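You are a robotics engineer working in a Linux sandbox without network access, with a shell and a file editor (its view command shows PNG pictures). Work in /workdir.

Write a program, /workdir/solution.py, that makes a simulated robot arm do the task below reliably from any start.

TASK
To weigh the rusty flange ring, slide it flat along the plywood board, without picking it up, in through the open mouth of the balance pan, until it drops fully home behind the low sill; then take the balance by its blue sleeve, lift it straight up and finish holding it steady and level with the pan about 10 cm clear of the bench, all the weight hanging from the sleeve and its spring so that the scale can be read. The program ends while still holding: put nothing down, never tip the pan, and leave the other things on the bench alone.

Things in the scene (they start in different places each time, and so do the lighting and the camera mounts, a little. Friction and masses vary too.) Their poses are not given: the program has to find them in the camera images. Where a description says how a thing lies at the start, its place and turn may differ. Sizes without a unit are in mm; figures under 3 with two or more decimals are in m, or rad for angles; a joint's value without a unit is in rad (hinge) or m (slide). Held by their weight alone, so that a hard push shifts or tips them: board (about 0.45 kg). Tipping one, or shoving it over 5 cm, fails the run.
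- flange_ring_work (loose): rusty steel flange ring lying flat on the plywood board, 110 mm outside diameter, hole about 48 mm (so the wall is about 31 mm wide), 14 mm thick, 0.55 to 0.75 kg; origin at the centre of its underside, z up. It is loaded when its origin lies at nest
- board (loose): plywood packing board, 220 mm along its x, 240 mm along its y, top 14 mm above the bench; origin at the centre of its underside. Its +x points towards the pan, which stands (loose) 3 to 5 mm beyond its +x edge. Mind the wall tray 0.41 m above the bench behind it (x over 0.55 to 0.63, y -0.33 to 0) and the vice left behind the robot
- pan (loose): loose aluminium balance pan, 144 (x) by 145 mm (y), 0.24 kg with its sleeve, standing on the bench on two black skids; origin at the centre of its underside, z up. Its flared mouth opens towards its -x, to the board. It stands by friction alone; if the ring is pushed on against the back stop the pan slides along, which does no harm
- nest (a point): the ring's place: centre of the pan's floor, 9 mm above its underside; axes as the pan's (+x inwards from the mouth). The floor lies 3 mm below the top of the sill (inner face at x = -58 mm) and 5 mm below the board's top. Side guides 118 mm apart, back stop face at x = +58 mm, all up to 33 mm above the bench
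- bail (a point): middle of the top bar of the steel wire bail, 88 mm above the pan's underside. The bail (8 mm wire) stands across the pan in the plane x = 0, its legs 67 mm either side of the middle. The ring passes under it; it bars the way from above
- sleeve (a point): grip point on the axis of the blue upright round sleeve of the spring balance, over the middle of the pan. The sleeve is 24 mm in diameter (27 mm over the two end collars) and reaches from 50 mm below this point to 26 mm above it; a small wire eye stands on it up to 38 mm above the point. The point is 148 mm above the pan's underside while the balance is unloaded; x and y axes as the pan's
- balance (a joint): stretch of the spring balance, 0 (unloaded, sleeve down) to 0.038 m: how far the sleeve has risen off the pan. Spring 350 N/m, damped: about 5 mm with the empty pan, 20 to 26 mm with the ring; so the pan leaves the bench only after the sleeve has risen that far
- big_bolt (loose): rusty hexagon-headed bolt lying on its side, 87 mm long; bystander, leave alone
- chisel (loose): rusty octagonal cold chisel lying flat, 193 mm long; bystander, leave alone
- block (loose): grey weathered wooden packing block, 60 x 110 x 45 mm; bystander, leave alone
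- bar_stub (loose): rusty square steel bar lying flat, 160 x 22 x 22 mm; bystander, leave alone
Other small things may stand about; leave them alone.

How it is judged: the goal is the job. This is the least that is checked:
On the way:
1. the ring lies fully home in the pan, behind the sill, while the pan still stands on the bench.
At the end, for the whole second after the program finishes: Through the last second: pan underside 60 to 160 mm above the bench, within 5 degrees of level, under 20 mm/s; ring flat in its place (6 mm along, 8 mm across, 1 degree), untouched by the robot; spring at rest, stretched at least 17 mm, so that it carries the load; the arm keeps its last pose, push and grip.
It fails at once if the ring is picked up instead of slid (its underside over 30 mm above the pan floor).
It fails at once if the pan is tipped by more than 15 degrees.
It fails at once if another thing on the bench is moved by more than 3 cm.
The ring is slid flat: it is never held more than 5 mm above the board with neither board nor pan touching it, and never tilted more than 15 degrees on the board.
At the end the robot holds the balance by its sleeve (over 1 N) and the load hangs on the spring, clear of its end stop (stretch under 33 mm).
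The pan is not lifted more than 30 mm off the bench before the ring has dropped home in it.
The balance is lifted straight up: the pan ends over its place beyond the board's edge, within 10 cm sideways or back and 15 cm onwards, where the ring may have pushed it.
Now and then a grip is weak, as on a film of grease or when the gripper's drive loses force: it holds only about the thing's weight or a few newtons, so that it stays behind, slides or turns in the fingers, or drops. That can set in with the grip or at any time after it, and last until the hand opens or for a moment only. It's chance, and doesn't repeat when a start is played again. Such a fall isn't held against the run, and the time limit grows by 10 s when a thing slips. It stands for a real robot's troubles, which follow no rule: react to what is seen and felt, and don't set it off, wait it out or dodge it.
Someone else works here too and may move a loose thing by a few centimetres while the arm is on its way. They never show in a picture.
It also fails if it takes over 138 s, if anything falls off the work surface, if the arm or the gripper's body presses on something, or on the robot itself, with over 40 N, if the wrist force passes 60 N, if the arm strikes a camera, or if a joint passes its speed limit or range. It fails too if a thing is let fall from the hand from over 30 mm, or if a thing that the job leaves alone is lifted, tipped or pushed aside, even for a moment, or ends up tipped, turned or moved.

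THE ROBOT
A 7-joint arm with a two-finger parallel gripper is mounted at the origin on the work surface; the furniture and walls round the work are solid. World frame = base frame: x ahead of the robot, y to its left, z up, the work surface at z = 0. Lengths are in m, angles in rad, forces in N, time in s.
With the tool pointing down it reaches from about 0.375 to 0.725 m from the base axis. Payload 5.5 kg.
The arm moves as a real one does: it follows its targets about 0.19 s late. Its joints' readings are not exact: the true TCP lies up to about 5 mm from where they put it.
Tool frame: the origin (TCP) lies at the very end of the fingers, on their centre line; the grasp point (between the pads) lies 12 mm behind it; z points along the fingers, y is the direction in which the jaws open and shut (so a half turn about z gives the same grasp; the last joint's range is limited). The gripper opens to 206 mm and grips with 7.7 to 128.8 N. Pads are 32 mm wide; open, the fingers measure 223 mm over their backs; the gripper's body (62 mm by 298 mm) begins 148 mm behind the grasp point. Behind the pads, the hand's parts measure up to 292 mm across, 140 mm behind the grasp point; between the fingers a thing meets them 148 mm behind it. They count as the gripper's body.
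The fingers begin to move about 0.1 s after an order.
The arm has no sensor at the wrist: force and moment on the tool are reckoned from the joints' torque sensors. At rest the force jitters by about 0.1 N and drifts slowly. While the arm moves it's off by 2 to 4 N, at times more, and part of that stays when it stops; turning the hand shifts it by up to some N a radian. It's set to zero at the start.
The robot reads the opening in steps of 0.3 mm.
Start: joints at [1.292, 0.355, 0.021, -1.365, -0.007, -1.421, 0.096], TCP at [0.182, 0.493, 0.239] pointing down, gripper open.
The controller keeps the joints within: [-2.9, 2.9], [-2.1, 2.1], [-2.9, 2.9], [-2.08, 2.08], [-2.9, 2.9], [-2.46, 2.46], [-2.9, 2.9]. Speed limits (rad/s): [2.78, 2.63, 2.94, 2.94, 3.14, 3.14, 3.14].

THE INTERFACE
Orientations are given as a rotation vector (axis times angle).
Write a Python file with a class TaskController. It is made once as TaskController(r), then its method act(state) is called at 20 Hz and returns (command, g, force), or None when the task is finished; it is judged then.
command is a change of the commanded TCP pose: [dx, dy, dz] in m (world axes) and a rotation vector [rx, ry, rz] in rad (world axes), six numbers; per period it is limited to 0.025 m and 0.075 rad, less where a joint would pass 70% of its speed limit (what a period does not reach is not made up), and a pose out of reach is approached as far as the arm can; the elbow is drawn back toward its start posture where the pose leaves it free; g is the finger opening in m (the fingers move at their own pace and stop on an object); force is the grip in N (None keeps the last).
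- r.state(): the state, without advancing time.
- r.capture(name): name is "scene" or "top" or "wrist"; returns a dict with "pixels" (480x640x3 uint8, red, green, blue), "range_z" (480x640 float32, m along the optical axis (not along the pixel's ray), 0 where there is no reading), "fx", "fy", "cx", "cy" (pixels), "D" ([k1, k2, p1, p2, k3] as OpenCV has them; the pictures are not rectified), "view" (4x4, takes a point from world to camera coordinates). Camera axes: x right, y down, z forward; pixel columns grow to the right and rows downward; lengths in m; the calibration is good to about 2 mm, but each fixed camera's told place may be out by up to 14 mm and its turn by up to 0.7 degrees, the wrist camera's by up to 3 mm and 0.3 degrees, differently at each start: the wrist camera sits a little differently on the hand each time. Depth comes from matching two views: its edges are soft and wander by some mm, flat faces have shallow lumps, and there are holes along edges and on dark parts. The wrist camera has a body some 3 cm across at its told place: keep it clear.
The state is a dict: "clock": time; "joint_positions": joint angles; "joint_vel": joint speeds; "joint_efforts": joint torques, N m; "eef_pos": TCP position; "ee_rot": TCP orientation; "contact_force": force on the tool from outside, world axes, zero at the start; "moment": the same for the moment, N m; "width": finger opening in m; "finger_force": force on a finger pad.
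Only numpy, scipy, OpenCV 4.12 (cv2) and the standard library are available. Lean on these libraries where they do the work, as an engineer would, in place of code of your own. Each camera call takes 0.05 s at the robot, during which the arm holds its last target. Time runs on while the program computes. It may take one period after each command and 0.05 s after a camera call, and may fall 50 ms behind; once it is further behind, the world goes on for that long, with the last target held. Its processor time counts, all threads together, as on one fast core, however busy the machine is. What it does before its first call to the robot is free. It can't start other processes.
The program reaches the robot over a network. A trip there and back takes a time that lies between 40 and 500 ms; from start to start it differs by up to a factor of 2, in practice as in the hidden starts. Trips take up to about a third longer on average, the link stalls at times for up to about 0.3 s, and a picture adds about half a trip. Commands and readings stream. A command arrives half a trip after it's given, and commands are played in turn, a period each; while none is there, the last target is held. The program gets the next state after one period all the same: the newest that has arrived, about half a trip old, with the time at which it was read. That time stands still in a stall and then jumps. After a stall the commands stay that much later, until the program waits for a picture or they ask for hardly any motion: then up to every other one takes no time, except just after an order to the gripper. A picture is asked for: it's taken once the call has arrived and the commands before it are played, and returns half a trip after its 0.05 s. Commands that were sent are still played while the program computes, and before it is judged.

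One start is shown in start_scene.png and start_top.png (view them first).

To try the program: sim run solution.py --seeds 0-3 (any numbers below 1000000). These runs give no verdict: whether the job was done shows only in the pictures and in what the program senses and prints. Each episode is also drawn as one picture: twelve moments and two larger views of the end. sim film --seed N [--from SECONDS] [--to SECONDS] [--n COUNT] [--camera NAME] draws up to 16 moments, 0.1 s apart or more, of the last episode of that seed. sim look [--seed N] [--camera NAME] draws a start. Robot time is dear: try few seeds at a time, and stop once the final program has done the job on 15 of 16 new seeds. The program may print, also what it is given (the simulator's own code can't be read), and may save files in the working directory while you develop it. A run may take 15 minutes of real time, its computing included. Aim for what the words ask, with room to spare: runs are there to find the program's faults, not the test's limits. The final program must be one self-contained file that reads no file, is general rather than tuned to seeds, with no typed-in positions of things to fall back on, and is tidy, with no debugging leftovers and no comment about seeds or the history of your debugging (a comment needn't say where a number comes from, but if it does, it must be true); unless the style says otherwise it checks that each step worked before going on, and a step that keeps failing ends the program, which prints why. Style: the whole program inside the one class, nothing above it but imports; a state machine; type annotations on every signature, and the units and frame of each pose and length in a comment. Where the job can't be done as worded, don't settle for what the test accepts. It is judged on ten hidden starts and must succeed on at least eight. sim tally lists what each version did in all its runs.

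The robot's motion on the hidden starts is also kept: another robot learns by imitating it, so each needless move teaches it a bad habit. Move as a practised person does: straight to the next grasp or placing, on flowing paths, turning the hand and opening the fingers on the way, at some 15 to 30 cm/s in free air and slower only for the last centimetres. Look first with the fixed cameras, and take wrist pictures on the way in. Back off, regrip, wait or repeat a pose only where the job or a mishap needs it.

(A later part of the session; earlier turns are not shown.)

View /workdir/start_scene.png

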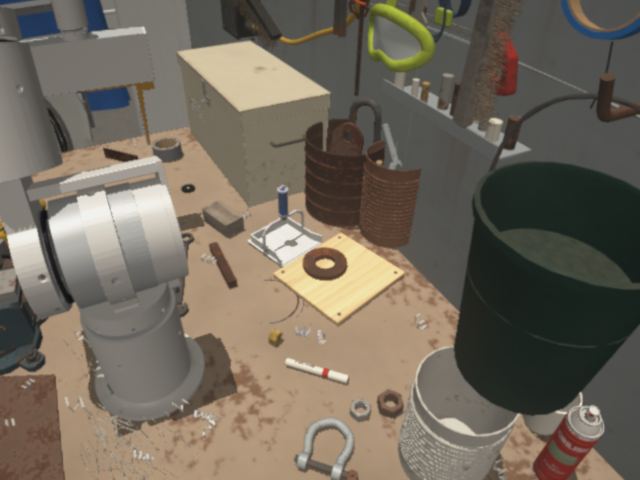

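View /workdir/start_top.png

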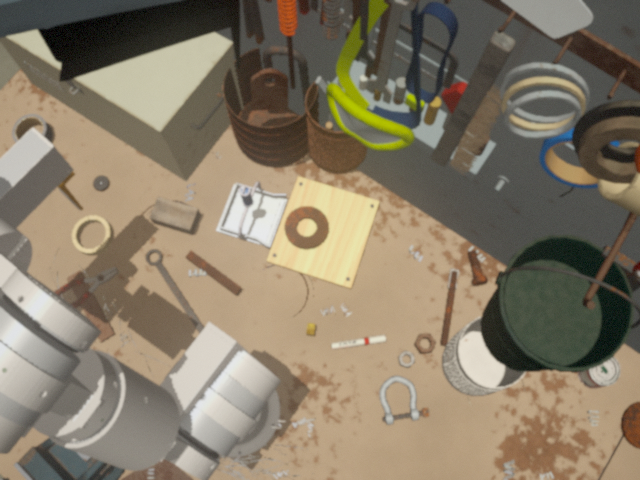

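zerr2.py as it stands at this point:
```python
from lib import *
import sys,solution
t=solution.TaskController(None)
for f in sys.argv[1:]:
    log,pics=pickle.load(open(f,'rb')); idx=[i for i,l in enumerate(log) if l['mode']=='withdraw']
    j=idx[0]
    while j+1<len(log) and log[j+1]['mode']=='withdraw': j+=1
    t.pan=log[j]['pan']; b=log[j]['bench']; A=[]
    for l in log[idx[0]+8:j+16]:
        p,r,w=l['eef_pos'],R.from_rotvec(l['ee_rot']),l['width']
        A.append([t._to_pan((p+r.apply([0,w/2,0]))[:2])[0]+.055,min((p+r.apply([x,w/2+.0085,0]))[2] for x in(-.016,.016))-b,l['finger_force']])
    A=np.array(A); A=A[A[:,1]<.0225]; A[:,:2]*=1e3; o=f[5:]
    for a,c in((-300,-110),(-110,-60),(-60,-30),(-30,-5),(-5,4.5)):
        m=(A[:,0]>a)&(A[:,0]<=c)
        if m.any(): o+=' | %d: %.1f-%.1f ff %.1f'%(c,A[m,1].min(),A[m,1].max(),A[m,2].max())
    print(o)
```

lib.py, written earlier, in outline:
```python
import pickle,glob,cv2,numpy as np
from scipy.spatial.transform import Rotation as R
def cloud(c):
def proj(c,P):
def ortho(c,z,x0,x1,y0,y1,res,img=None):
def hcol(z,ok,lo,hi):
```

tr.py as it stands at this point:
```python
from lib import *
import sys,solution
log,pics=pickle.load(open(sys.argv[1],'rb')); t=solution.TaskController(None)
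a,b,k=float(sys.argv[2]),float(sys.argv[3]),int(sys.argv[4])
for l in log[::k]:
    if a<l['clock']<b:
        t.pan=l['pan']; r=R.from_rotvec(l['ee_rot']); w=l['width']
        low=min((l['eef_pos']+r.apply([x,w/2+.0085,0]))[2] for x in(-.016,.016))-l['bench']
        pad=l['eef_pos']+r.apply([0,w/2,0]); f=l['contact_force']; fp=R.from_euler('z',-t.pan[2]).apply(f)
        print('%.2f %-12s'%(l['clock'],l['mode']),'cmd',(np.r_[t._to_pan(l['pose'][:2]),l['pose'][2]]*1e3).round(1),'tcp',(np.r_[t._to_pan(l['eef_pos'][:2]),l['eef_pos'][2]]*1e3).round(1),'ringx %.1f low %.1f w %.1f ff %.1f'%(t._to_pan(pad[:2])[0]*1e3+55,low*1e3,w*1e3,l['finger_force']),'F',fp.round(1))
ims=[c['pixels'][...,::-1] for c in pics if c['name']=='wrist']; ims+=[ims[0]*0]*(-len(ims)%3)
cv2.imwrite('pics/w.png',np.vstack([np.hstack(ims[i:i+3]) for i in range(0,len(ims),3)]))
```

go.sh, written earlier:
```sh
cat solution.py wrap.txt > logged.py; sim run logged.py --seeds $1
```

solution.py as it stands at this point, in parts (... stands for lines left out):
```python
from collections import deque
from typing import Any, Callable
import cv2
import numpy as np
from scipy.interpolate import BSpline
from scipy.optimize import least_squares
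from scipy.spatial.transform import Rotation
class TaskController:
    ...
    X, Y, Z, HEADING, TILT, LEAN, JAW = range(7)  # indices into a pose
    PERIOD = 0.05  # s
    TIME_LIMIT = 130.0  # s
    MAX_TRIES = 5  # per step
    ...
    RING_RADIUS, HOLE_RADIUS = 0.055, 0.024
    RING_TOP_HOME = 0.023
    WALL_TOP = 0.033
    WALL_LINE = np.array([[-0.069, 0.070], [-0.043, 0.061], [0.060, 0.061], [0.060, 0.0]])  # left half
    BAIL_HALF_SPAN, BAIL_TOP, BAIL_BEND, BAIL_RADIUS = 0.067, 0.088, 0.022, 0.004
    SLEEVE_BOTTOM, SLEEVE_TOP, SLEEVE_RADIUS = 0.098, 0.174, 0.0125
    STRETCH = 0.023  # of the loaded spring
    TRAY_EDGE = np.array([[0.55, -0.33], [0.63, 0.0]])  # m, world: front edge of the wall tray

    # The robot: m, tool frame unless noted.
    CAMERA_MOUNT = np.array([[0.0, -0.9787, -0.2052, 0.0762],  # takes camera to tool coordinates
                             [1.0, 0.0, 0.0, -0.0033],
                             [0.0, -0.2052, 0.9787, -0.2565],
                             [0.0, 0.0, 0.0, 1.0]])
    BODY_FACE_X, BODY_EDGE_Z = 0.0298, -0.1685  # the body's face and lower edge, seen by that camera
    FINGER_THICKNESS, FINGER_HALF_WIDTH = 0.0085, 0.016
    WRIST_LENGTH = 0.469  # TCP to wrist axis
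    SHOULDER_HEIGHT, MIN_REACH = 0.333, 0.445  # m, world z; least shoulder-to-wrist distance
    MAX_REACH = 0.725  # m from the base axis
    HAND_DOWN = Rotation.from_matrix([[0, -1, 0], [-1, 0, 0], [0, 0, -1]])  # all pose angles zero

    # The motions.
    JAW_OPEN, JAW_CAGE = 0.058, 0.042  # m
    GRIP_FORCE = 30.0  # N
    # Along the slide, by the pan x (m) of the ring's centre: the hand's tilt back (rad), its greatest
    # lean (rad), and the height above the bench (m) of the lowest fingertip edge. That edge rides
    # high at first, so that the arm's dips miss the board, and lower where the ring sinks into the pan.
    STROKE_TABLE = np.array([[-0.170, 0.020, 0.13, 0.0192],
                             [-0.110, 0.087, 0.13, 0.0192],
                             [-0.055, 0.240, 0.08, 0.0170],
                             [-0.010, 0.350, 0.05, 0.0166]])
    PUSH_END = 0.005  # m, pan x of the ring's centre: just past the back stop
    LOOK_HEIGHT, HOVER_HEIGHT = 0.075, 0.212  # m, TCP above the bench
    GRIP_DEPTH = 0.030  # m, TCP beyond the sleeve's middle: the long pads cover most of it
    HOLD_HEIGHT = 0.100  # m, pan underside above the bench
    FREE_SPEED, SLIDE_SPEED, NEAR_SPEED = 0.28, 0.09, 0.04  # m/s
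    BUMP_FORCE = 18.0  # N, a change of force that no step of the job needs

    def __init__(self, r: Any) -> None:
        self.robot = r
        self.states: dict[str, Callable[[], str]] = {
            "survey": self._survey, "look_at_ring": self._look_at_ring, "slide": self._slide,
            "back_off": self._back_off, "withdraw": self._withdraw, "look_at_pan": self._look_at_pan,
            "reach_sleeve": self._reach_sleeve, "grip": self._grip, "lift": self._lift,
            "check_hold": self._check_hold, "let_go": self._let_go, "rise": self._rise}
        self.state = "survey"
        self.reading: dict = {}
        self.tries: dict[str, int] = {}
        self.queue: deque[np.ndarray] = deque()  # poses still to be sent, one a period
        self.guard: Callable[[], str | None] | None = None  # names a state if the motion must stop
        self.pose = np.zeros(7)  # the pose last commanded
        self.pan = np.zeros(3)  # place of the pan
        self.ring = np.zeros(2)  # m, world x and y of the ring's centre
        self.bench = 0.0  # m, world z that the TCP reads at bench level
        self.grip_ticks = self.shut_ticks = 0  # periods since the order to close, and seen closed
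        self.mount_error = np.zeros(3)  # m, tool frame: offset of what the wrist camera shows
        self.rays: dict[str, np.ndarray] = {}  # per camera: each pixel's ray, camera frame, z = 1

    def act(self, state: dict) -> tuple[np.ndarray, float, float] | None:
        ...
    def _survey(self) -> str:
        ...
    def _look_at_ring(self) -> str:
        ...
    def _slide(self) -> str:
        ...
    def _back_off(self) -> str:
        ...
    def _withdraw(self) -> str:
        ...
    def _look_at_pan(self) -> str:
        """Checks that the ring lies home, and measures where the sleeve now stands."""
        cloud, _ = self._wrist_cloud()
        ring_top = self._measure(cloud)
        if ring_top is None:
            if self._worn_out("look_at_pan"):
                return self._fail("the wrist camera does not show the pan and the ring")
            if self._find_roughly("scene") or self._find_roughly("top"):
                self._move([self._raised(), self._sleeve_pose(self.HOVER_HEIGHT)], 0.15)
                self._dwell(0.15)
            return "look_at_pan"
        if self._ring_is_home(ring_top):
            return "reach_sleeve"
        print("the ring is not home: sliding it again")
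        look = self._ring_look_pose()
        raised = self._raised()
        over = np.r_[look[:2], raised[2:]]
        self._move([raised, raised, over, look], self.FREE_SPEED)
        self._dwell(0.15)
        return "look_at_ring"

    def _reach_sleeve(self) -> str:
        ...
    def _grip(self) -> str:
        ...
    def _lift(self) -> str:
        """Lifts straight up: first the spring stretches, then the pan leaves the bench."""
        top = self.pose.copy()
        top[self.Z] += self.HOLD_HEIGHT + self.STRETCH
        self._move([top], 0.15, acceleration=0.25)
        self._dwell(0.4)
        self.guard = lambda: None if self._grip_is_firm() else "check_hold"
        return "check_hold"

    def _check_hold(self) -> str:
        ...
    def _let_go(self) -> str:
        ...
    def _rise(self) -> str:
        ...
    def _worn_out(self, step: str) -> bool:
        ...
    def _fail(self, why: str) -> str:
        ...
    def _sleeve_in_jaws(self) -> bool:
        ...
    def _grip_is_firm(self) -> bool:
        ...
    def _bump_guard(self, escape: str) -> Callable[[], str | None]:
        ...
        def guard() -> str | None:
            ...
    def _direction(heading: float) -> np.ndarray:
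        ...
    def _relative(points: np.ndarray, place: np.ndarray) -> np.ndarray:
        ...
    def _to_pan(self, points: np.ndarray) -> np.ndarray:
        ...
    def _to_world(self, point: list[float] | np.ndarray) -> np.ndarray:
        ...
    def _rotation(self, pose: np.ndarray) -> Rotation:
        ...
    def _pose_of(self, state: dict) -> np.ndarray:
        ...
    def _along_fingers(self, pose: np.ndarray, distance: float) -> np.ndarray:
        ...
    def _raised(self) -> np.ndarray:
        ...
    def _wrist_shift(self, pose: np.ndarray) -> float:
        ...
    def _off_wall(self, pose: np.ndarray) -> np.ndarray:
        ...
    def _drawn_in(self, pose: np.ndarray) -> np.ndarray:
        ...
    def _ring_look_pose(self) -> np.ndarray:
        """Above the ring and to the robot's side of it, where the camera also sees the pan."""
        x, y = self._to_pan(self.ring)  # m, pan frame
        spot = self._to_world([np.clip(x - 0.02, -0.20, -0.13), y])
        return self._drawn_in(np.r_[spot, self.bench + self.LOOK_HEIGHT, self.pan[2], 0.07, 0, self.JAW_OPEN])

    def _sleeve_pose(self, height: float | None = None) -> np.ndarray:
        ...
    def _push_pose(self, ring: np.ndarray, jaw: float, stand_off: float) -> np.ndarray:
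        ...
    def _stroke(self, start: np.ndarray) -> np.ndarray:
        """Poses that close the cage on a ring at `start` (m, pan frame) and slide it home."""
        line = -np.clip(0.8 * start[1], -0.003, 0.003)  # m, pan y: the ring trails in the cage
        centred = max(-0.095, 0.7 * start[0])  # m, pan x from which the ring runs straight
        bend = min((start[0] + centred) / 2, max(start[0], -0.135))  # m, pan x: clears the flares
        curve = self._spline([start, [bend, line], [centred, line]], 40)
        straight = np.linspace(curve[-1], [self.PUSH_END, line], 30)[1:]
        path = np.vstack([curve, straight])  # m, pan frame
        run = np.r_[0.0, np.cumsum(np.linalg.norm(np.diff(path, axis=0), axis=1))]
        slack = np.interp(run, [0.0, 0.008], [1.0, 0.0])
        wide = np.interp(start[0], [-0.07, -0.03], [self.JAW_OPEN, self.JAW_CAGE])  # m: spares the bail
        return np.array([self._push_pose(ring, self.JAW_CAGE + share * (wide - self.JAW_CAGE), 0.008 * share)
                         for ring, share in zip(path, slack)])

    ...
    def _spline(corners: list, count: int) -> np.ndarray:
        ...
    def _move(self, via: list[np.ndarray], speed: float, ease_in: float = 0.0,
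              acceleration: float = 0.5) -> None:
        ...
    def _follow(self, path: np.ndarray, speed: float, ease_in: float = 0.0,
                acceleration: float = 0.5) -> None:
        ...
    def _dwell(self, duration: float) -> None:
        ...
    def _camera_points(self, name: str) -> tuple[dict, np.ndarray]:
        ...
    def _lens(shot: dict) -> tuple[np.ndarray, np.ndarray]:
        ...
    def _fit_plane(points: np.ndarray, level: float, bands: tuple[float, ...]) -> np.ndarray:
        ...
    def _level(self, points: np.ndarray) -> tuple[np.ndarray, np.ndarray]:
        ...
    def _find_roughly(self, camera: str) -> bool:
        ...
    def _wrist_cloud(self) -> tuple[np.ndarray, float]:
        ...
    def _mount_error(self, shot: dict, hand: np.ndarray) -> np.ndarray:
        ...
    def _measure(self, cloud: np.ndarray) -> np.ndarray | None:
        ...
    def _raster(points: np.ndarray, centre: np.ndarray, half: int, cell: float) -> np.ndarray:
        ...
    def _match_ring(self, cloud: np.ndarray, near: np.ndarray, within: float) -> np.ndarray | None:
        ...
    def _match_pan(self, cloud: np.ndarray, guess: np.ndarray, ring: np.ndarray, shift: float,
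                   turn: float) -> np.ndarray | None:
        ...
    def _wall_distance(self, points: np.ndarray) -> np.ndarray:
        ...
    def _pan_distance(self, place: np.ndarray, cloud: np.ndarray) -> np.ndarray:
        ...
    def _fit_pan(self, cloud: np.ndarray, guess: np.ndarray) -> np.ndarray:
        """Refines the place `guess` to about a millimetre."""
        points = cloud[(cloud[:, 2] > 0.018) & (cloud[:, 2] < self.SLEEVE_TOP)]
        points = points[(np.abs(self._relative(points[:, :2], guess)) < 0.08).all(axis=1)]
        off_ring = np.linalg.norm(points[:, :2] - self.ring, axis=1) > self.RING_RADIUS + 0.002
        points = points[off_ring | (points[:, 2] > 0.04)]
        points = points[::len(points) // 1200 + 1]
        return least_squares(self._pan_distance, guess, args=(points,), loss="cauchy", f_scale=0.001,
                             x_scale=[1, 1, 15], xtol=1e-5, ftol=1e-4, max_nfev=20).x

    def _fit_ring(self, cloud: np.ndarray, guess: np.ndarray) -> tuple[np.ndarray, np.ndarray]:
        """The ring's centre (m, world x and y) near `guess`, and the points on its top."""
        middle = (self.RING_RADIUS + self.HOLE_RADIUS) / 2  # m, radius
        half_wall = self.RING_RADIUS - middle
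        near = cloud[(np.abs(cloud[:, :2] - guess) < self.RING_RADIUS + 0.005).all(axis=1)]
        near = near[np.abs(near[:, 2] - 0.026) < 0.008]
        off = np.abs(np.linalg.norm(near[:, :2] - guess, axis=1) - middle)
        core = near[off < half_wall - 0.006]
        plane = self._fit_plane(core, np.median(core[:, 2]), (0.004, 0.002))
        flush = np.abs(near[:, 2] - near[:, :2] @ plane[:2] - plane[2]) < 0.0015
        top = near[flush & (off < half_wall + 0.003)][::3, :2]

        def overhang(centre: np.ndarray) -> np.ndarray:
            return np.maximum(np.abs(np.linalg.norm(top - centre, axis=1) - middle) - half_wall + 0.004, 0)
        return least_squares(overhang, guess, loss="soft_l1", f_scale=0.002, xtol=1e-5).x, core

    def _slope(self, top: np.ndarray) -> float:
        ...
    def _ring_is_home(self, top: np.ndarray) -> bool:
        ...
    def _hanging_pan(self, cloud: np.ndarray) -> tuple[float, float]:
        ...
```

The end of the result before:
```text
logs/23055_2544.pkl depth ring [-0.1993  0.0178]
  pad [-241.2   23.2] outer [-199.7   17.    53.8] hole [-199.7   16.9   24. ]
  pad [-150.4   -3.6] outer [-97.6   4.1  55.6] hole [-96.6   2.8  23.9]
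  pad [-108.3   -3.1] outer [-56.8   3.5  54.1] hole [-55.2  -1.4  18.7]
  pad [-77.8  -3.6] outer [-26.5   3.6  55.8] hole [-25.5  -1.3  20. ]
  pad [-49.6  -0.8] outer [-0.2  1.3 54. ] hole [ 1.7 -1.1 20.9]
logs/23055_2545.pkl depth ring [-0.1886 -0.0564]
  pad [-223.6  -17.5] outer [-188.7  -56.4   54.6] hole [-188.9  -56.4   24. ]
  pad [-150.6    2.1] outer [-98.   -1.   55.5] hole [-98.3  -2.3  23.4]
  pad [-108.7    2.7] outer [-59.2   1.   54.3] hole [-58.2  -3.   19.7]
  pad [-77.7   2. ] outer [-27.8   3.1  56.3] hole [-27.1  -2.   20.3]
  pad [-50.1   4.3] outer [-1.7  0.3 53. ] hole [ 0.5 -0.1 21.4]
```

```bash
cd /workdir; python3 - <<'E'
s=open('solution.py').read()
def rep(a,b):
    global s
    assert s.count(a)==1,a
    s=s.replace(a,b)
rep("0.0298, -0.1685 ","0.031, -0.1685 ")
rep("0.058, 0.042","0.058, 0.040")
rep("-0.003, 0.003)","-0.0045, 0.0045)")
rep("PUSH_END = 0.005","PUSH_END = 0.007")
rep("-0.20, -0.13), y])","-0.20, -0.13), max(0.7 * y, 0.0)])")
rep("where the camera also sees the pan.","where the camera also sees the whole pan.")
open('solution.py','w').write(s)
E
OMP_NUM_THREADS=1 python3 clear.py | grep -v -e lift -e reach | sed -n '5,12p;29,36p'; sh go.sh 20,25,26,28,30,34 | tee out.txt; python3 zerr2.py $(grep -o 'logs/.*pkl' out.txt)
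```

```text
pan [0.472 0.076] 76 ring [ 0.434 -0.097] [-0.177, -0.005]
   survey        env   37 arm    5 body   84 fing   36 q4 1.81 qd 0.65 lean  1.1 t 3.90
   slide         env   89 arm   -9 body   13 fing    8 q4 1.83 qd 0.32 lean  1.1 t 4.15
   withdraw      env   33 arm  -13 body   21 fing    8 q4 1.83 qd 0.68 lean  2.9 t 1.80
pan [ 0.515 -0.035] 76 ring [ 0.499 -0.201] [-0.165, -0.025]
   survey        env   25 arm   10 body   82 fing   62 q4 1.76 qd 0.67 lean  4.9 t 4.10
   slide         env   73 arm  -20 body   16 fing    8 q4 1.78 qd 0.20 lean  7.4 t 4.40
   withdraw      env   28 arm  -21 body   22 fing    8 q4 1.71 qd 0.98 lean 11.2 t 1.70
pan [0.45  0.055] 90 ring [ 0.505 -0.165] [-0.22, -0.055]
   survey        env   33 arm    3 body   88 fing   41 q4 1.80 qd 0.69 lean  3.2 t 3.75
   slide         env   85 arm  -36 body   14 fing    8 q4 1.84 qd 0.23 lean  7.4 t 5.30
   withdraw      env   30 arm  -18 body   22 fing    8 q4 1.81 qd 0.88 lean  4.0 t 1.70
pan [0.47 0.1 ] 82 ring [ 0.501 -0.076] [-0.17, -0.055]
   survey        env   37 arm   12 body   79 fing   36 q4 1.82 qd 0.63 lean  1.9 t 3.75
   slide         env   94 arm   -7 body   13 fing    8 q4 1.83 qd 0.29 lean  7.4 t 4.70
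   withdraw      env   40 arm  -10 body   20 fing    8 q4 1.81 qd 0.68 lean  2.4 t 1.75
seed 20: ran (18.62 s, 0.26 s of it while the program computed)
  peaks (forces smoothed over 0.04 s; joint_speed as a share of its limit): {'wrist_N': 9.49, 'joint_speed': 0.24}
  printed:
      rough scene True [0.4479 0.0488 1.5022] [ 0.408 -0.147]
      4.4 look_at_ring pan [0.4383 0.0672 1.4849] ring [ 0.4039 -0.1365] rel [-206.    16.8] bench 0.2 mount [-0.7  1.   0.2] slope 0.09 top 28.5
      11.6 look_at_pan pan [0.4383 0.0677 1.4771] ring [0.4356 0.0717] rel [3.7 3.1] bench 0.0 mount [-0.7  0.9  0. ] slope 0.16 top 23.5
      hold: z 230.6 h 102.1 tilt 0.23 w 23.3 f 30.0 [-0.7  0.9  0. ]
    holding the balance, the pan 102 mm above the bench
      log /workdir/logs/23128_2637.pkl
seed 25: ran (18.08 s, 0.33 s of it while the program computed)
  peaks (forces smoothed over 0.04 s; joint_speed as a share of its limit): {'wrist_N': 16.99, 'joint_speed': 0.26}
  printed:
      rough scene True [0.4357 0.0218 1.485 ] [ 0.432 -0.141]
      4.4 look_at_ring pan [0.4355 0.0389 1.5283] ring [ 0.4372 -0.1312] rel [-169.9   -8.9] bench 1.2 mount [-2.1 -1.6  0.6] slope 0.14 top 28.3
      11.0 look_at_pan pan [0.4357 0.0394 1.5223] ring [0.4347 0.0425] rel [3.  1.1] bench 2.1 mount [-2.1 -1.7  0.8] slope 0.06 top 23.4
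      hold: z 232.7 h 99.2 tilt 0.38 w 23.3 f 30.0 [-2.1 -1.7  0.8]
    holding the balance, the pan 99 mm above the bench
      log /workdir/logs/23132_2643.pkl
seed 26: ran (17.79 s, 0.29 s of it while the program computed)
  peaks (forces smoothed over 0.04 s; joint_speed as a share of its limit): {'wrist_N': 10.38, 'joint_speed': 0.22}
  printed:
      rough scene True [0.4449 0.0959 1.4802] [ 0.405 -0.105]
      4.2 look_at_ring pan [0.4556 0.0931 1.5138] ring [ 0.4105 -0.1202] rel [-215.5   32.8] bench -0.3 mount [-3.2 -0.2  0.6] slope 0.06 top 28.5
      11.4 look_at_pan pan [0.4557 0.0937 1.5093] ring [0.4566 0.0972] rel [ 3.6 -0.7] bench -0.3 mount [-3.2 -0.2  0.8] slope 0.21 top 23.5
      hold: z 230.3 h 99.8 tilt 0.03 w 23.3 f 30.0 [-3.2 -0.2  0.8]
    holding the balance, the pan 100 mm above the bench
      log /workdir/logs/23132_2640.pkl
seed 28: ran (17.8 s, 0.32 s of it while the program computed)
  peaks (forces smoothed over 0.04 s; joint_speed as a share of its limit): {'wrist_N': 9.58, 'joint_speed': 0.2}
  printed:
      rough scene True [0.482  0.078  1.3268] [ 0.504 -0.081]
      4.3 look_at_ring pan [0.4803 0.0675 1.4196] ring [ 0.5075 -0.0964] rel [-157.9  -51.6] bench 0.3 mount [ 0.3 -0.5  2.2] slope 0.03 top 28.4
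      11.3 look_at_pan pan [0.481  0.0669 1.3889] ring [0.4773 0.0712] rel [3.5 4.3] bench 0.5 mount [ 0.3 -0.3  2.4] slope 0.13 top 23.5
      hold: z 231.4 h 101.5 tilt 0.28 w 23.3 f 30.0 [ 0.3 -0.3  2.4]
    holding the balance, the pan 101 mm above the bench
      log /workdir/logs/23130_2642.pkl
seed 30: ran (17.32 s, 0.3 s of it while the program computed)
  peaks (forces smoothed over 0.04 s; joint_speed as a share of its limit): {'wrist_N': 9.58, 'joint_speed': 0.33}
  printed:
      rough scene True [ 0.4494 -0.0246  1.4972] [ 0.417 -0.204]
      4.3 look_at_ring pan [ 0.438  -0.032   1.4742] ring [ 0.4079 -0.2017] rel [-171.8   13.6] bench 0.0 mount [-2.7  0.8  2.8] slope 0.08 top 28.4
      10.9 look_at_pan pan [ 0.4388 -0.0306  1.4807] ring [ 0.4406 -0.0269] rel [ 3.8 -1.5] bench -0.2 mount [-2.7  0.6  2.6] slope 0.11 top 23.5
      hold: z 230.5 h 102.0 tilt 0.06 w 23.3 f 30.0 [-2.7  0.6  2.6]
    holding the balance, the pan 102 mm above the bench
      log /workdir/logs/23155_2672.pkl
seed 34: ran (18.47 s, 0.26 s of it while the program computed)
  peaks (forces smoothed over 0.04 s; joint_speed as a share of its limit): {'wrist_N': 17.76, 'joint_speed': 0.2}
  printed:
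      rough scene True [0.4835 0.1265 1.4987] [ 0.435 -0.072]
      4.1 look_at_ring pan [0.4857 0.1269 1.4434] ring [ 0.4355 -0.0813] rel [-212.9   23.3] bench 1.0 mount [-2.5 -0.3  0.4] slope 0.15 top 28.3
      11.7 look_at_pan pan [0.4862 0.1256 1.4373] ring [0.4823 0.1272] rel [1.1 4.1] bench 1.6 mount [-2.5 -0.3  0.4] slope 0.10 top 23.4
      hold: z 232.0 h 101.1 tilt 0.21 w 23.3 f 30.0 [-2.5 -0.3  0.4]
    holding the balance, the pan 101 mm above the bench
      log /workdir/logs/23158_2675.pkl
seed 20 drawn, picture: /workdir/pics/film_42_20.png
seed 25 drawn, picture: /workdir/pics/film_42_25.png
seed 26 drawn, picture: /workdir/pics/film_42_26.png
seed 28 drawn, picture: /workdir/pics/film_42_28.png
seed 30 drawn, picture: /workdir/pics/film_42_30.png
seed 34 drawn, picture: /workdir/pics/film_42_34.png
6 run
23128_2637.pkl | -110: 18.0-21.0 ff 2.3 | -60: 17.7-19.5 ff 1.2 | -30: 17.7-18.0 ff 0.5 | -5: 17.9-18.3 ff 0.5 | 4: 17.1-17.9 ff 3.2
23132_2643.pkl | -110: 17.8-22.0 ff 1.3 | -60: 17.4-19.4 ff 1.3 | -30: 17.3-18.1 ff 0.7 | -5: 18.1-18.6 ff 0.7 | 4: 17.4-17.9 ff 2.8
23132_2640.pkl | -110: 18.1-21.4 ff 2.2 | -60: 17.9-19.0 ff 1.2 | -30: 17.8-18.0 ff 0.5 | -5: 17.9-18.6 ff 0.6 | 4: 17.7-18.1 ff 1.6
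23130_2642.pkl | -110: 17.1-21.0 ff 1.6 | -60: 17.7-19.4 ff 1.3 | -30: 17.6-18.4 ff 0.5 | -5: 18.0-18.9 ff 0.6 | 4: 17.3-17.9 ff 1.1
23155_2672.pkl | -110: 17.8-20.2 ff 1.5 | -60: 17.6-19.4 ff 0.8 | -30: 17.7-18.6 ff 0.5 | -5: 16.6-19.1 ff 0.6 | 4: 15.3-16.2 ff 1.2
23158_2675.pkl | -110: 16.5-21.7 ff 4.4 | -60: 18.1-19.0 ff 1.4 | -30: 17.3-18.5 ff 2.1 | -5: 17.3-18.4 ff 0.6 | 4: 18.2-18.4 ff 0.5
```

```bash
cd /workdir; cat > pk.py <<'E'
from lib import *
import sys,subprocess
for f in sys.argv[1:]:
    log,_=pickle.load(open(f,'rb')); F=np.array([l['contact_force'] for l in log]); i=np.argmax(F[:,2]); t=log[i]['clock']
    print(f); sys.stdout.flush(); subprocess.run(f'python3 tr.py {f} {t-.35} {t+.35} 1',shell=True)
E
python3 pk.py logs/23132_2643.pkl logs/23158_2675.pkl
cat > t6.py <<'E'
from lib import *
import sys,solution
T=solution.TaskController
class Fake:
    def capture(s,n): return s.c
ims=[]
for f in ('logs/22963_2427.pkl','logs/23128_2637.pkl','logs/22962_2422.pkl'):
    log,pics=pickle.load(open(f,'rb')); r=Fake(); t=T(r); c=pics[1]; r.c=c; t.pose=c['pose']; t.pan=log[5]['pan']; cl,_=t._wrist_cloud()
    g=t._match_pan(cl,t.pan,t._match_ring(cl,t.pan[:2],.36),.07,.3); t._measure(cl); print(g,t.pan,log[-1]['pan'],[t._fit_pan(cl,t.pan+[0,d,0]) for d in(-.003,.003,.006)])
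    t.pan=log[-1]['pan']; q=t._to_pan(cl[:,:2]); m=(cl[:,2]>.018)&(abs(q)<.085).all(1); q=q[m]; z=cl[m,2]
    ims.append(np.vstack([scat(q[:,0],q[:,1],hcol(z[:,None],np.ones((len(q),1),bool),.018,.06)[:,0],-.09,.09,-.085,.085,.0003),scat(q[:,0],z,hcol(q[:,1:],np.ones((len(q),1),bool),-.08,.08)[:,0],-.09,.09,0,.13,.0003)]))
cv2.imwrite('pics/f.png',np.hstack(ims))
E
python3 t6.py
```

View /workdir/pics/f.png

```text
logs/23132_2643.pkl
9.71 look_at_pan  cmd [-48.    4.3  71.2] tcp [-38.8   5.   29. ] ringx -2.6 low 17.9 w 39.9 ff 0.7 F [-1.8  1.1  3.5]
9.76 look_at_pan  cmd [-51.4   4.2  81.5] tcp [-36.    5.7  28.8] ringx 0.3 low 17.7 w 39.9 ff 0.0 F [-0.3  1.2  2.3]
9.79 look_at_pan  cmd [-54.9   3.9  92.7] tcp [-34.2   6.1  28.7] ringx 2.1 low 17.6 w 39.9 ff 0.8 F [-2.7  0.7  3.2]
9.84 look_at_pan  cmd [-58.2   3.7 104.8] tcp [-31.8   6.4  28.5] ringx 4.5 low 17.4 w 39.9 ff 2.8 F [-2.5  0.8  7.2]
9.89 look_at_pan  cmd [-61.2   3.4 116.7] tcp [-30.2   6.2  28.3] ringx 6.1 low 17.2 w 39.9 ff 5.3 F [-3.7  1.2 13.1]
10.01 look_at_pan  cmd [-63.9   3.1 128.5] tcp [-28.5   5.8  28.2] ringx 7.8 low 17.1 w 39.9 ff 7.5 F [-6.   2.  17.4]
10.03 look_at_pan  cmd [-66.3   2.7 140.1] tcp [-28.4   5.8  28.2] ringx 7.9 low 17.1 w 39.9 ff 7.5 F [-5.8  2.3 17.6]
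10.03 look_at_pan  cmd [-68.5   2.4 151.6] tcp [-28.4   5.8  28.2] ringx 7.9 low 17.1 w 39.9 ff 7.5 F [-5.8  2.3 17.6]
10.06 look_at_pan  cmd [-69.9   2.  163.1] tcp [-28.4   5.8  28.2] ringx 7.9 low 17.1 w 39.9 ff 7.6 F [-5.8  2.3 17.5]
10.11 look_at_pan  cmd [-70.    1.6 174.6] tcp [-28.3   5.8  28.2] ringx 8.0 low 17.1 w 39.9 ff 7.6 F [-6.2  2.1 17.6]
10.16 look_at_pan  cmd [-68.2   1.2 185.9] tcp [-28.3   5.8  28.2] ringx 8.0 low 17.1 w 39.9 ff 7.6 F [-6.1  2.1 17.4]
10.30 look_at_pan  cmd [-63.7   0.9 196.5] tcp [-27.9   5.1  31.3] ringx 8.4 low 20.1 w 39.9 ff 0.0 F [ 0.8  0.1 -0.9]
10.35 look_at_pan  cmd [-56.5   0.6 204.8] tcp [-27.4   6.1  35. ] ringx 8.9 low 23.8 w 39.9 ff 0.0 F [ 2.1  0.8 -0.6]
logs/23158_2675.pkl
10.06 look_at_pan  cmd [-35.7  -3.6  41. ] tcp [-39.5  -3.9  29.9] ringx -3.2 low 18.4 w 39.9 ff 0.5 F [ 0.3 -3.1 -0.8]
10.09 look_at_pan  cmd [-38.2  -3.4  46.7] tcp [-37.8  -3.4  29.9] ringx -1.5 low 18.4 w 39.9 ff 0.4 F [ 1.1 -2.1  0.4]
10.13 look_at_pan  cmd [-41.1  -3.2  53.5] tcp [-35.6  -3.2  29.9] ringx 0.7 low 18.4 w 39.9 ff 0.3 F [ 2.1 -2.   0.8]
10.18 look_at_pan  cmd [-44.2  -2.9  61.2] tcp [-33.1  -3.2  29.7] ringx 3.2 low 18.2 w 39.9 ff 0.2 F [ 2.7 -1.9 -0.2]
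10.26 look_at_pan  cmd [-47.4  -2.7  69.9] tcp [-30.4  -3.2  29.3] ringx 5.9 low 17.8 w 39.9 ff 5.2 F [-1.4 -2.2 11. ]
10.31 look_at_pan  cmd [-50.6  -2.5  79.3] tcp [-29.3  -3.2  29.2] ringx 6.9 low 17.7 w 39.9 ff 7.8 F [-3.5 -2.3 16.7]
10.36 look_at_pan  cmd [-53.8  -2.3  89.6] tcp [-28.8  -3.2  29.2] ringx 7.4 low 17.6 w 39.9 ff 8.0 F [-4.  -2.2 17. ]
10.42 look_at_pan  cmd [-56.8  -2.1 100.5] tcp [-28.7  -3.2  29.2] ringx 7.6 low 17.6 w 39.9 ff 7.8 F [-3.9 -2.6 16.9]
10.47 look_at_pan  cmd [-59.6  -2.  111.3] tcp [-28.7  -3.2  29.2] ringx 7.6 low 17.6 w 39.9 ff 7.9 F [-4.2 -2.7 16.5]
10.51 look_at_pan  cmd [-62.1  -1.9 121.8] tcp [-28.7  -3.2  29.2] ringx 7.6 low 17.7 w 39.9 ff 7.0 F [-3.7 -2.6 13.9]
10.56 look_at_pan  cmd [-64.4  -1.8 132.1] tcp [-28.6  -3.4  29.7] ringx 7.6 low 18.2 w 39.9 ff 0.2 F [ 1.5 -0.9 -1.3]
10.61 look_at_pan  cmd [-66.4  -1.7 142.2] tcp [-28.4  -3.7  31.3] ringx 7.9 low 19.7 w 39.9 ff 0.0 F [ 2.7 -3.1 -1.5]
10.63 look_at_pan  cmd [-68.2  -1.7 152.1] tcp [-28.2  -3.3  32.6] ringx 8.1 low 21.0 w 39.9 ff 0.0 F [ 3.5 -3.2 -1.9]
10.68 look_at_pan  cmd [-69.4  -1.6 161.9] tcp [-28.8  -1.6  36.1] ringx 7.5 low 24.5 w 39.9 ff 0.0 F [ 4.1 -2.2 -1.8]
[0.4359 0.0608 1.5022] [0.4371 0.062  1.4689] [0.437  0.0648 1.4713] [array([0.4378, 0.0633, 1.459 ]), array([0.4379, 0.0672, 1.49  ]), array([0.4378, 0.0673, 1.4894])]
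[0.4389 0.0758 1.5022] [0.4383 0.0672 1.4849] [0.4383 0.0677 1.4771] [array([0.4384, 0.0671, 1.4846]), array([0.4384, 0.067 , 1.4847]), array([0.4383, 0.067 , 1.4845])]
[ 0.5288 -0.0006  1.3787] [ 0.5272 -0.0057  1.3837] [ 0.5261 -0.0043  1.3326] [array([ 0.5273, -0.0055,  1.382 ]), array([ 0.5274, -0.0057,  1.3829]), array([ 0.5272, -0.0057,  1.3847])]
```

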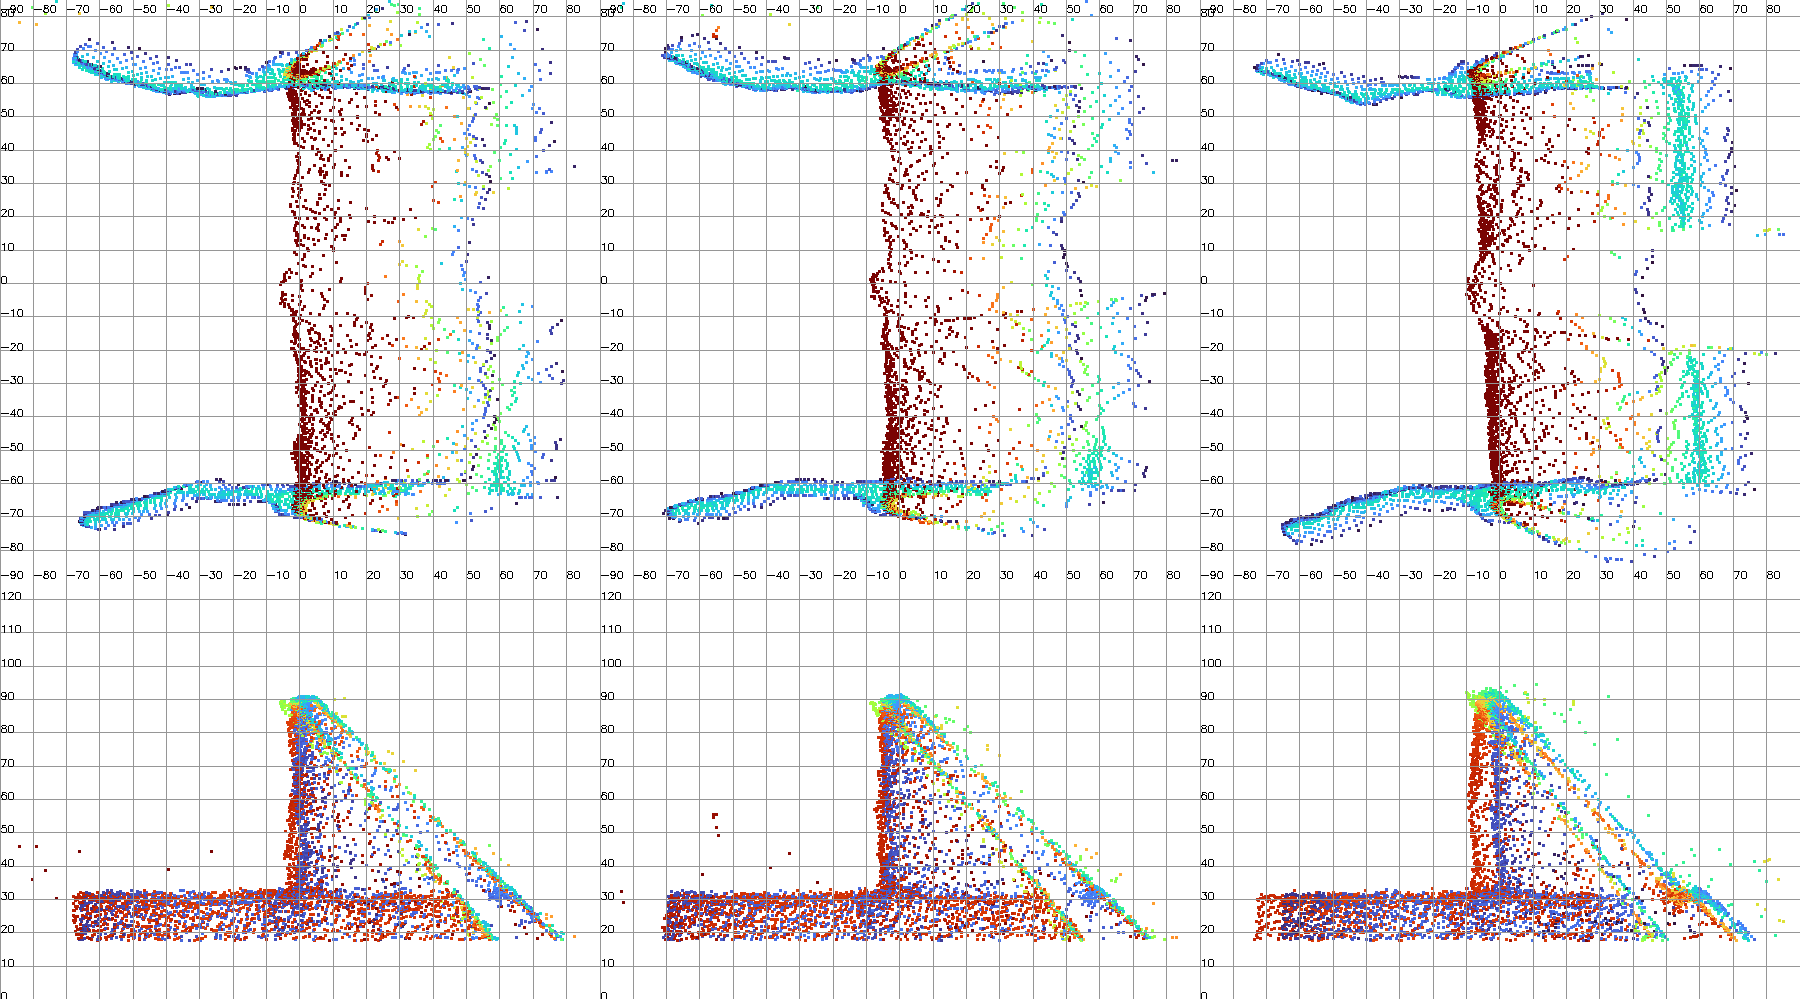

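```bash
cd /workdir; python3 - <<'E'
s=open('solution.py').read()
def rep(a,b):
    global s
    assert s.count(a)==1,a
    s=s.replace(a,b)
def between(a,b,new):
    global s
    i=s.index(a); j=s.index(b,i); s=s[:i]+new+s[j:]
rep("[-0.010, 0.350, 0.05, 0.0166]])","[-0.006, 0.350, 0.05, 0.0165],\n                             [0.007, 0.350, 0.05, 0.0180]])")
rep("    # high at first, so that the arm's dips miss the board, and lower where the ring sinks into the pan.\n","    # high at first, so that the arm's dips miss the board, lower where the ring sinks into the pan,\n    # and up a little at the end, so as not to bear on the ring once it has dropped.\n")
between("        return least_squares(self._pan_distance","    def _fit_ring",'''
        def refined(start: np.ndarray) -> Any:
            return least_squares(self._pan_distance, start, args=(points,), loss="cauchy", f_scale=0.001,
                                 x_scale=[1, 1, 15], xtol=1e-5, ftol=1e-3, max_nfev=20)
        # From a single start the fit can settle on the wrong side of the bail's wire.
        ahead = np.r_[self._direction(guess[2]), 0.0]
        return min((refined(guess + shift * ahead) for shift in (-0.005, 0.001, 0.008)),
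                   key=lambda fit: fit.cost).x

''')
rep("// 1200 + 1","// 800 + 1")
open('solution.py','w').write(s)
E
cat > t7.py <<'E'
from lib import *
import sys,solution,time
T=solution.TaskController
class Fake:
    def capture(s,n): return s.c
for f in sorted(glob.glob('logs/*.pkl')):
    log,pics=pickle.load(open(f,'rb')); L=[c for c in pics if c['mode']=='look_at_pan']
    if not L: continue
    r=Fake(); t=T(r); out=[]; t.pan=log[5]['pan']
    for c in (pics[1],L[0]):
        r.c=c; t.pose=c['pose']; t0=time.process_time(); cl,_=t._wrist_cloud(); t._measure(cl); out.append(t.pan.copy())
    print(f[5:],(t._relative(out[1][:2],out[0])*1e3).round(1),'%.1f'%np.degrees(out[1][2]-out[0][2]),'ring',(t._to_pan(t.ring)*1e3).round(1),'%.2f s'%(time.process_time()-t0))
E
OMP_NUM_THREADS=1 python3 t7.py
cat > mishap.txt <<'E'
_B2=TaskController
class TaskController(_B2):
    def _find_roughly(s,c):
        ok=super()._find_roughly(c)
        if s.state=='survey': s.ring=s.ring+SHIFT
        return ok
    def act(s,st):
        o=super().act(st)
        if o is not None and s.state=='check_hold' and s.tries['reach_sleeve']==1:
            s.k=getattr(s,'k',0)+1
            if K0<=s.k<K1: o=(o[0],GAP,o[2])
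        return o
E
(cat solution.py wrap.txt; echo "SHIFT=np.array([.035,.02]);K0,K1,GAP=30,38,.03"; cat mishap.txt) > m1.py; sim run m1.py --seeds 40,41
(cat solution.py wrap.txt; echo "SHIFT=np.array([-.03,-.03]);K0,K1,GAP=26,27,.0245"; cat mishap.txt) > m2.py; sim run m2.py --seeds 42
```

```text
22300_1763.pkl [ 0.1 -1.3] -1.8 ring [ 3.8 -3.9] 0.10 s
22410_1928.pkl [-1.4 -0.5] -0.4 ring [3.6 1.3] 0.09 s
22416_1930.pkl [-2.2 -1.2] -0.4 ring [ 3.8 -3.3] 0.12 s
22440_1924.pkl [-0.6 -1.3] -0.7 ring [2.7 3.3] 0.09 s
22453_1927.pkl [-2.1  0.3] -1.6 ring [ 2.5 -0.3] 0.09 s
22475_1958.pkl [-1.5 -0. ] -0.7 ring [3.  2.9] 0.10 s
22604_2049.pkl [-1.2  0.3] -0.3 ring [1.8 4.1] 0.09 s
22605_2044.pkl [ 0.1 -0.1] -2.4 ring [1.2 4.2] 0.10 s
22606_2047.pkl [-0.   0.5] -2.7 ring [2.6 4.6] 0.10 s
22607_2050.pkl [-2.1 -1.4] -0.8 ring [3.  3.1] 0.09 s
22636_2082.pkl [-1.6 -0. ] -1.1 ring [3.  0.4] 0.11 s
22642_2079.pkl [ 70.6 -23.4] -4.2 ring [3.8 1.1] 0.10 s
22812_2260.pkl [-1.2 -1.7] -1.1 ring [3.7 2. ] 0.11 s
22816_2269.pkl [-2.5 -0.3] -1.3 ring [ 3.4 -0.1] 0.10 s
22818_2263.pkl [-2.3 -0.2] -1.3 ring [0.7 2.1] 0.10 s
22819_2264.pkl [-1.1 -0.3] -1.2 ring [2.1 3.7] 0.12 s
22844_2295.pkl [-1.3 -0. ] -1.0 ring [3.6 3.1] 0.09 s
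22846_2303.pkl [0.7 0.1] -0.3 ring [1.7 1.9] 0.09 s
22960_2423.pkl [-1.2  0.1] -1.5 ring [2.4 0.4] 0.10 s
22962_2422.pkl [1.1 0.5] -2.8 ring [0.1 4.6] 0.08 s
22963_2424.pkl [-2.3 -0.5] -0.9 ring [2.2 1.6] 0.09 s
22963_2427.pkl [-2.1 -0.6] -1.1 ring [-2.2  4.9] 0.09 s
22990_2455.pkl [-2.2 -0.5] -1.3 ring [2.5 4.8] 0.11 s
22991_2458.pkl [-2.6 -0. ] -0.6 ring [ 3.5 -1.9] 0.08 s
23128_2637.pkl [0.7 0. ] -0.2 ring [3.7 3.1] 0.09 s
23130_2642.pkl [-0.4 -0.7] -1.6 ring [3.5 4.5] 0.09 s
23132_2640.pkl [ 1.  -0.1] 0.2 ring [ 3.4 -1. ] 0.10 s
23132_2643.pkl [ 1.  -0.2] 0.0 ring [2.8 1. ] 0.11 s
23155_2672.pkl [ 1.4 -0.6] 1.1 ring [ 3.6 -1.6] 0.09 s
23158_2675.pkl [-1.7 -0.8] -0.0 ring [1. 4.] 0.09 s
seed 40: ran (22.88 s, 0.35 s of it while the program computed)
  peaks (forces smoothed over 0.04 s; joint_speed as a share of its limit): {'wrist_N': 9.86, 'joint_speed': 0.19}
  printed:
      rough scene True [0.4793 0.1157 1.3906] [ 0.471 -0.057]
      4.1 look_at_ring pan [0.4728 0.1075 1.3935] ring [ 0.4656 -0.0715] rel [-177.5  -24.6] bench 1.0 mount [-1.  -1.5  3.2] slope 0.14 top 28.4
      11.1 look_at_pan pan [0.4732 0.1066 1.3889] ring [0.4703 0.1109] rel [3.7 3.6] bench 1.2 mount [-0.9 -1.5  3. ] slope 0.11 top 23.5
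      hold: z 232.4 h 2.0 tilt 1.41 w 23.3 f 30.0 [-0.9 -1.5  3. ]
    the hold is not good (pan 2 mm up, tilted 1.4 deg, grip 0 N): gripping anew
      16.6 look_at_pan pan [0.4707 0.1096 1.3981] ring [0.467  0.1098] rel [-0.4  3.7] bench 1.6 mount [-0.9 -1.4  3.2] slope 0.10 top 23.4
      hold: z 232.1 h 100.8 tilt 0.06 w 23.3 f 30.0 [-0.9 -1.4  3.2]
    holding the balance, the pan 101 mm above the bench
      log /workdir/logs/23291_2813.pkl
seed 41: ran (22.89 s, 0.42 s of it while the program computed)
  peaks (forces smoothed over 0.04 s; joint_speed as a share of its limit): {'wrist_N': 9.71, 'joint_speed': 0.42}
  printed:
      rough scene True [ 0.4596 -0.0277  1.6348] [ 0.456 -0.204]
      4.3 look_at_ring pan [ 0.4533 -0.0296  1.6306] ring [ 0.4525 -0.2027] rel [-172.8   11.2] bench 1.4 mount [ 1.   0.9 -1.4] slope 0.04 top 28.3
      11.0 look_at_pan pan [ 0.4528 -0.0307  1.6315] ring [ 0.4553 -0.0276] rel [ 2.9 -2.7] bench 2.2 mount [ 1.   0.6 -1.4] slope 0.25 top 23.4
      hold: z 233.4 h 0.3 tilt 0.16 w 23.3 f 30.0 [ 1.   0.6 -1.4]
    the hold is not good (pan 0 mm up, tilted 0.2 deg, grip 0 N): gripping anew
      16.5 look_at_pan pan [ 0.4577 -0.0364  1.6271] ring [ 0.4625 -0.0375] rel [-1.4 -4.7] bench 2.2 mount [ 1.   0.8 -1.6] slope 0.09 top 23.3
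      hold: z 232.9 h 100.9 tilt 0.49 w 23.3 f 30.0 [ 1.   0.8 -1.6]
    holding the balance, the pan 101 mm above the bench
      log /workdir/logs/23286_2814.pkl
seed 40 drawn, picture: /workdir/pics/film_44_40.png
seed 41 drawn, picture: /workdir/pics/film_44_41.png
2 run
seed 42: ran (23.27 s, 0.42 s of it while the program computed)
  peaks (forces smoothed over 0.04 s; joint_speed as a share of its limit): {'wrist_N': 9.81, 'joint_speed': 0.37}
  printed:
      rough scene True [ 0.4745 -0.0211  1.5629] [ 0.435 -0.183]
      4.3 look_at_ring pan [ 0.4641 -0.019   1.5491] ring [ 0.4258 -0.1805] rel [-162.3   34.8] bench -0.3 mount [-1.4 -0.7  1.2] slope 0.04 top 28.5
      10.8 look_at_pan pan [ 0.4645 -0.0195  1.5348] ring [ 0.4611 -0.0156] rel [3.8 3.5] bench -0.6 mount [-1.4 -0.6  1.2] slope 0.11 top 23.6
      hold: z 229.9 h 89.3 tilt 0.30 w 24.1 f 0.9 [-1.4 -0.6  1.2]
    the hold is not good (pan 89 mm up, tilted 0.3 deg, grip 30 N): gripping anew
      17.5 look_at_pan pan [ 0.4648 -0.0193  1.5447] ring [ 0.4625 -0.0174] rel [1.9 2.3] bench -0.6 mount [-1.4 -0.7  1.2] slope 0.11 top 23.6
      hold: z 230.1 h 103.0 tilt 0.13 w 23.3 f 30.0 [-1.4 -0.7  1.2]
    holding the balance, the pan 103 mm above the bench
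      log /workdir/logs/23336_2849.pkl
seed 42 drawn, picture: /workdir/pics/film_45_42.png
1 run
```

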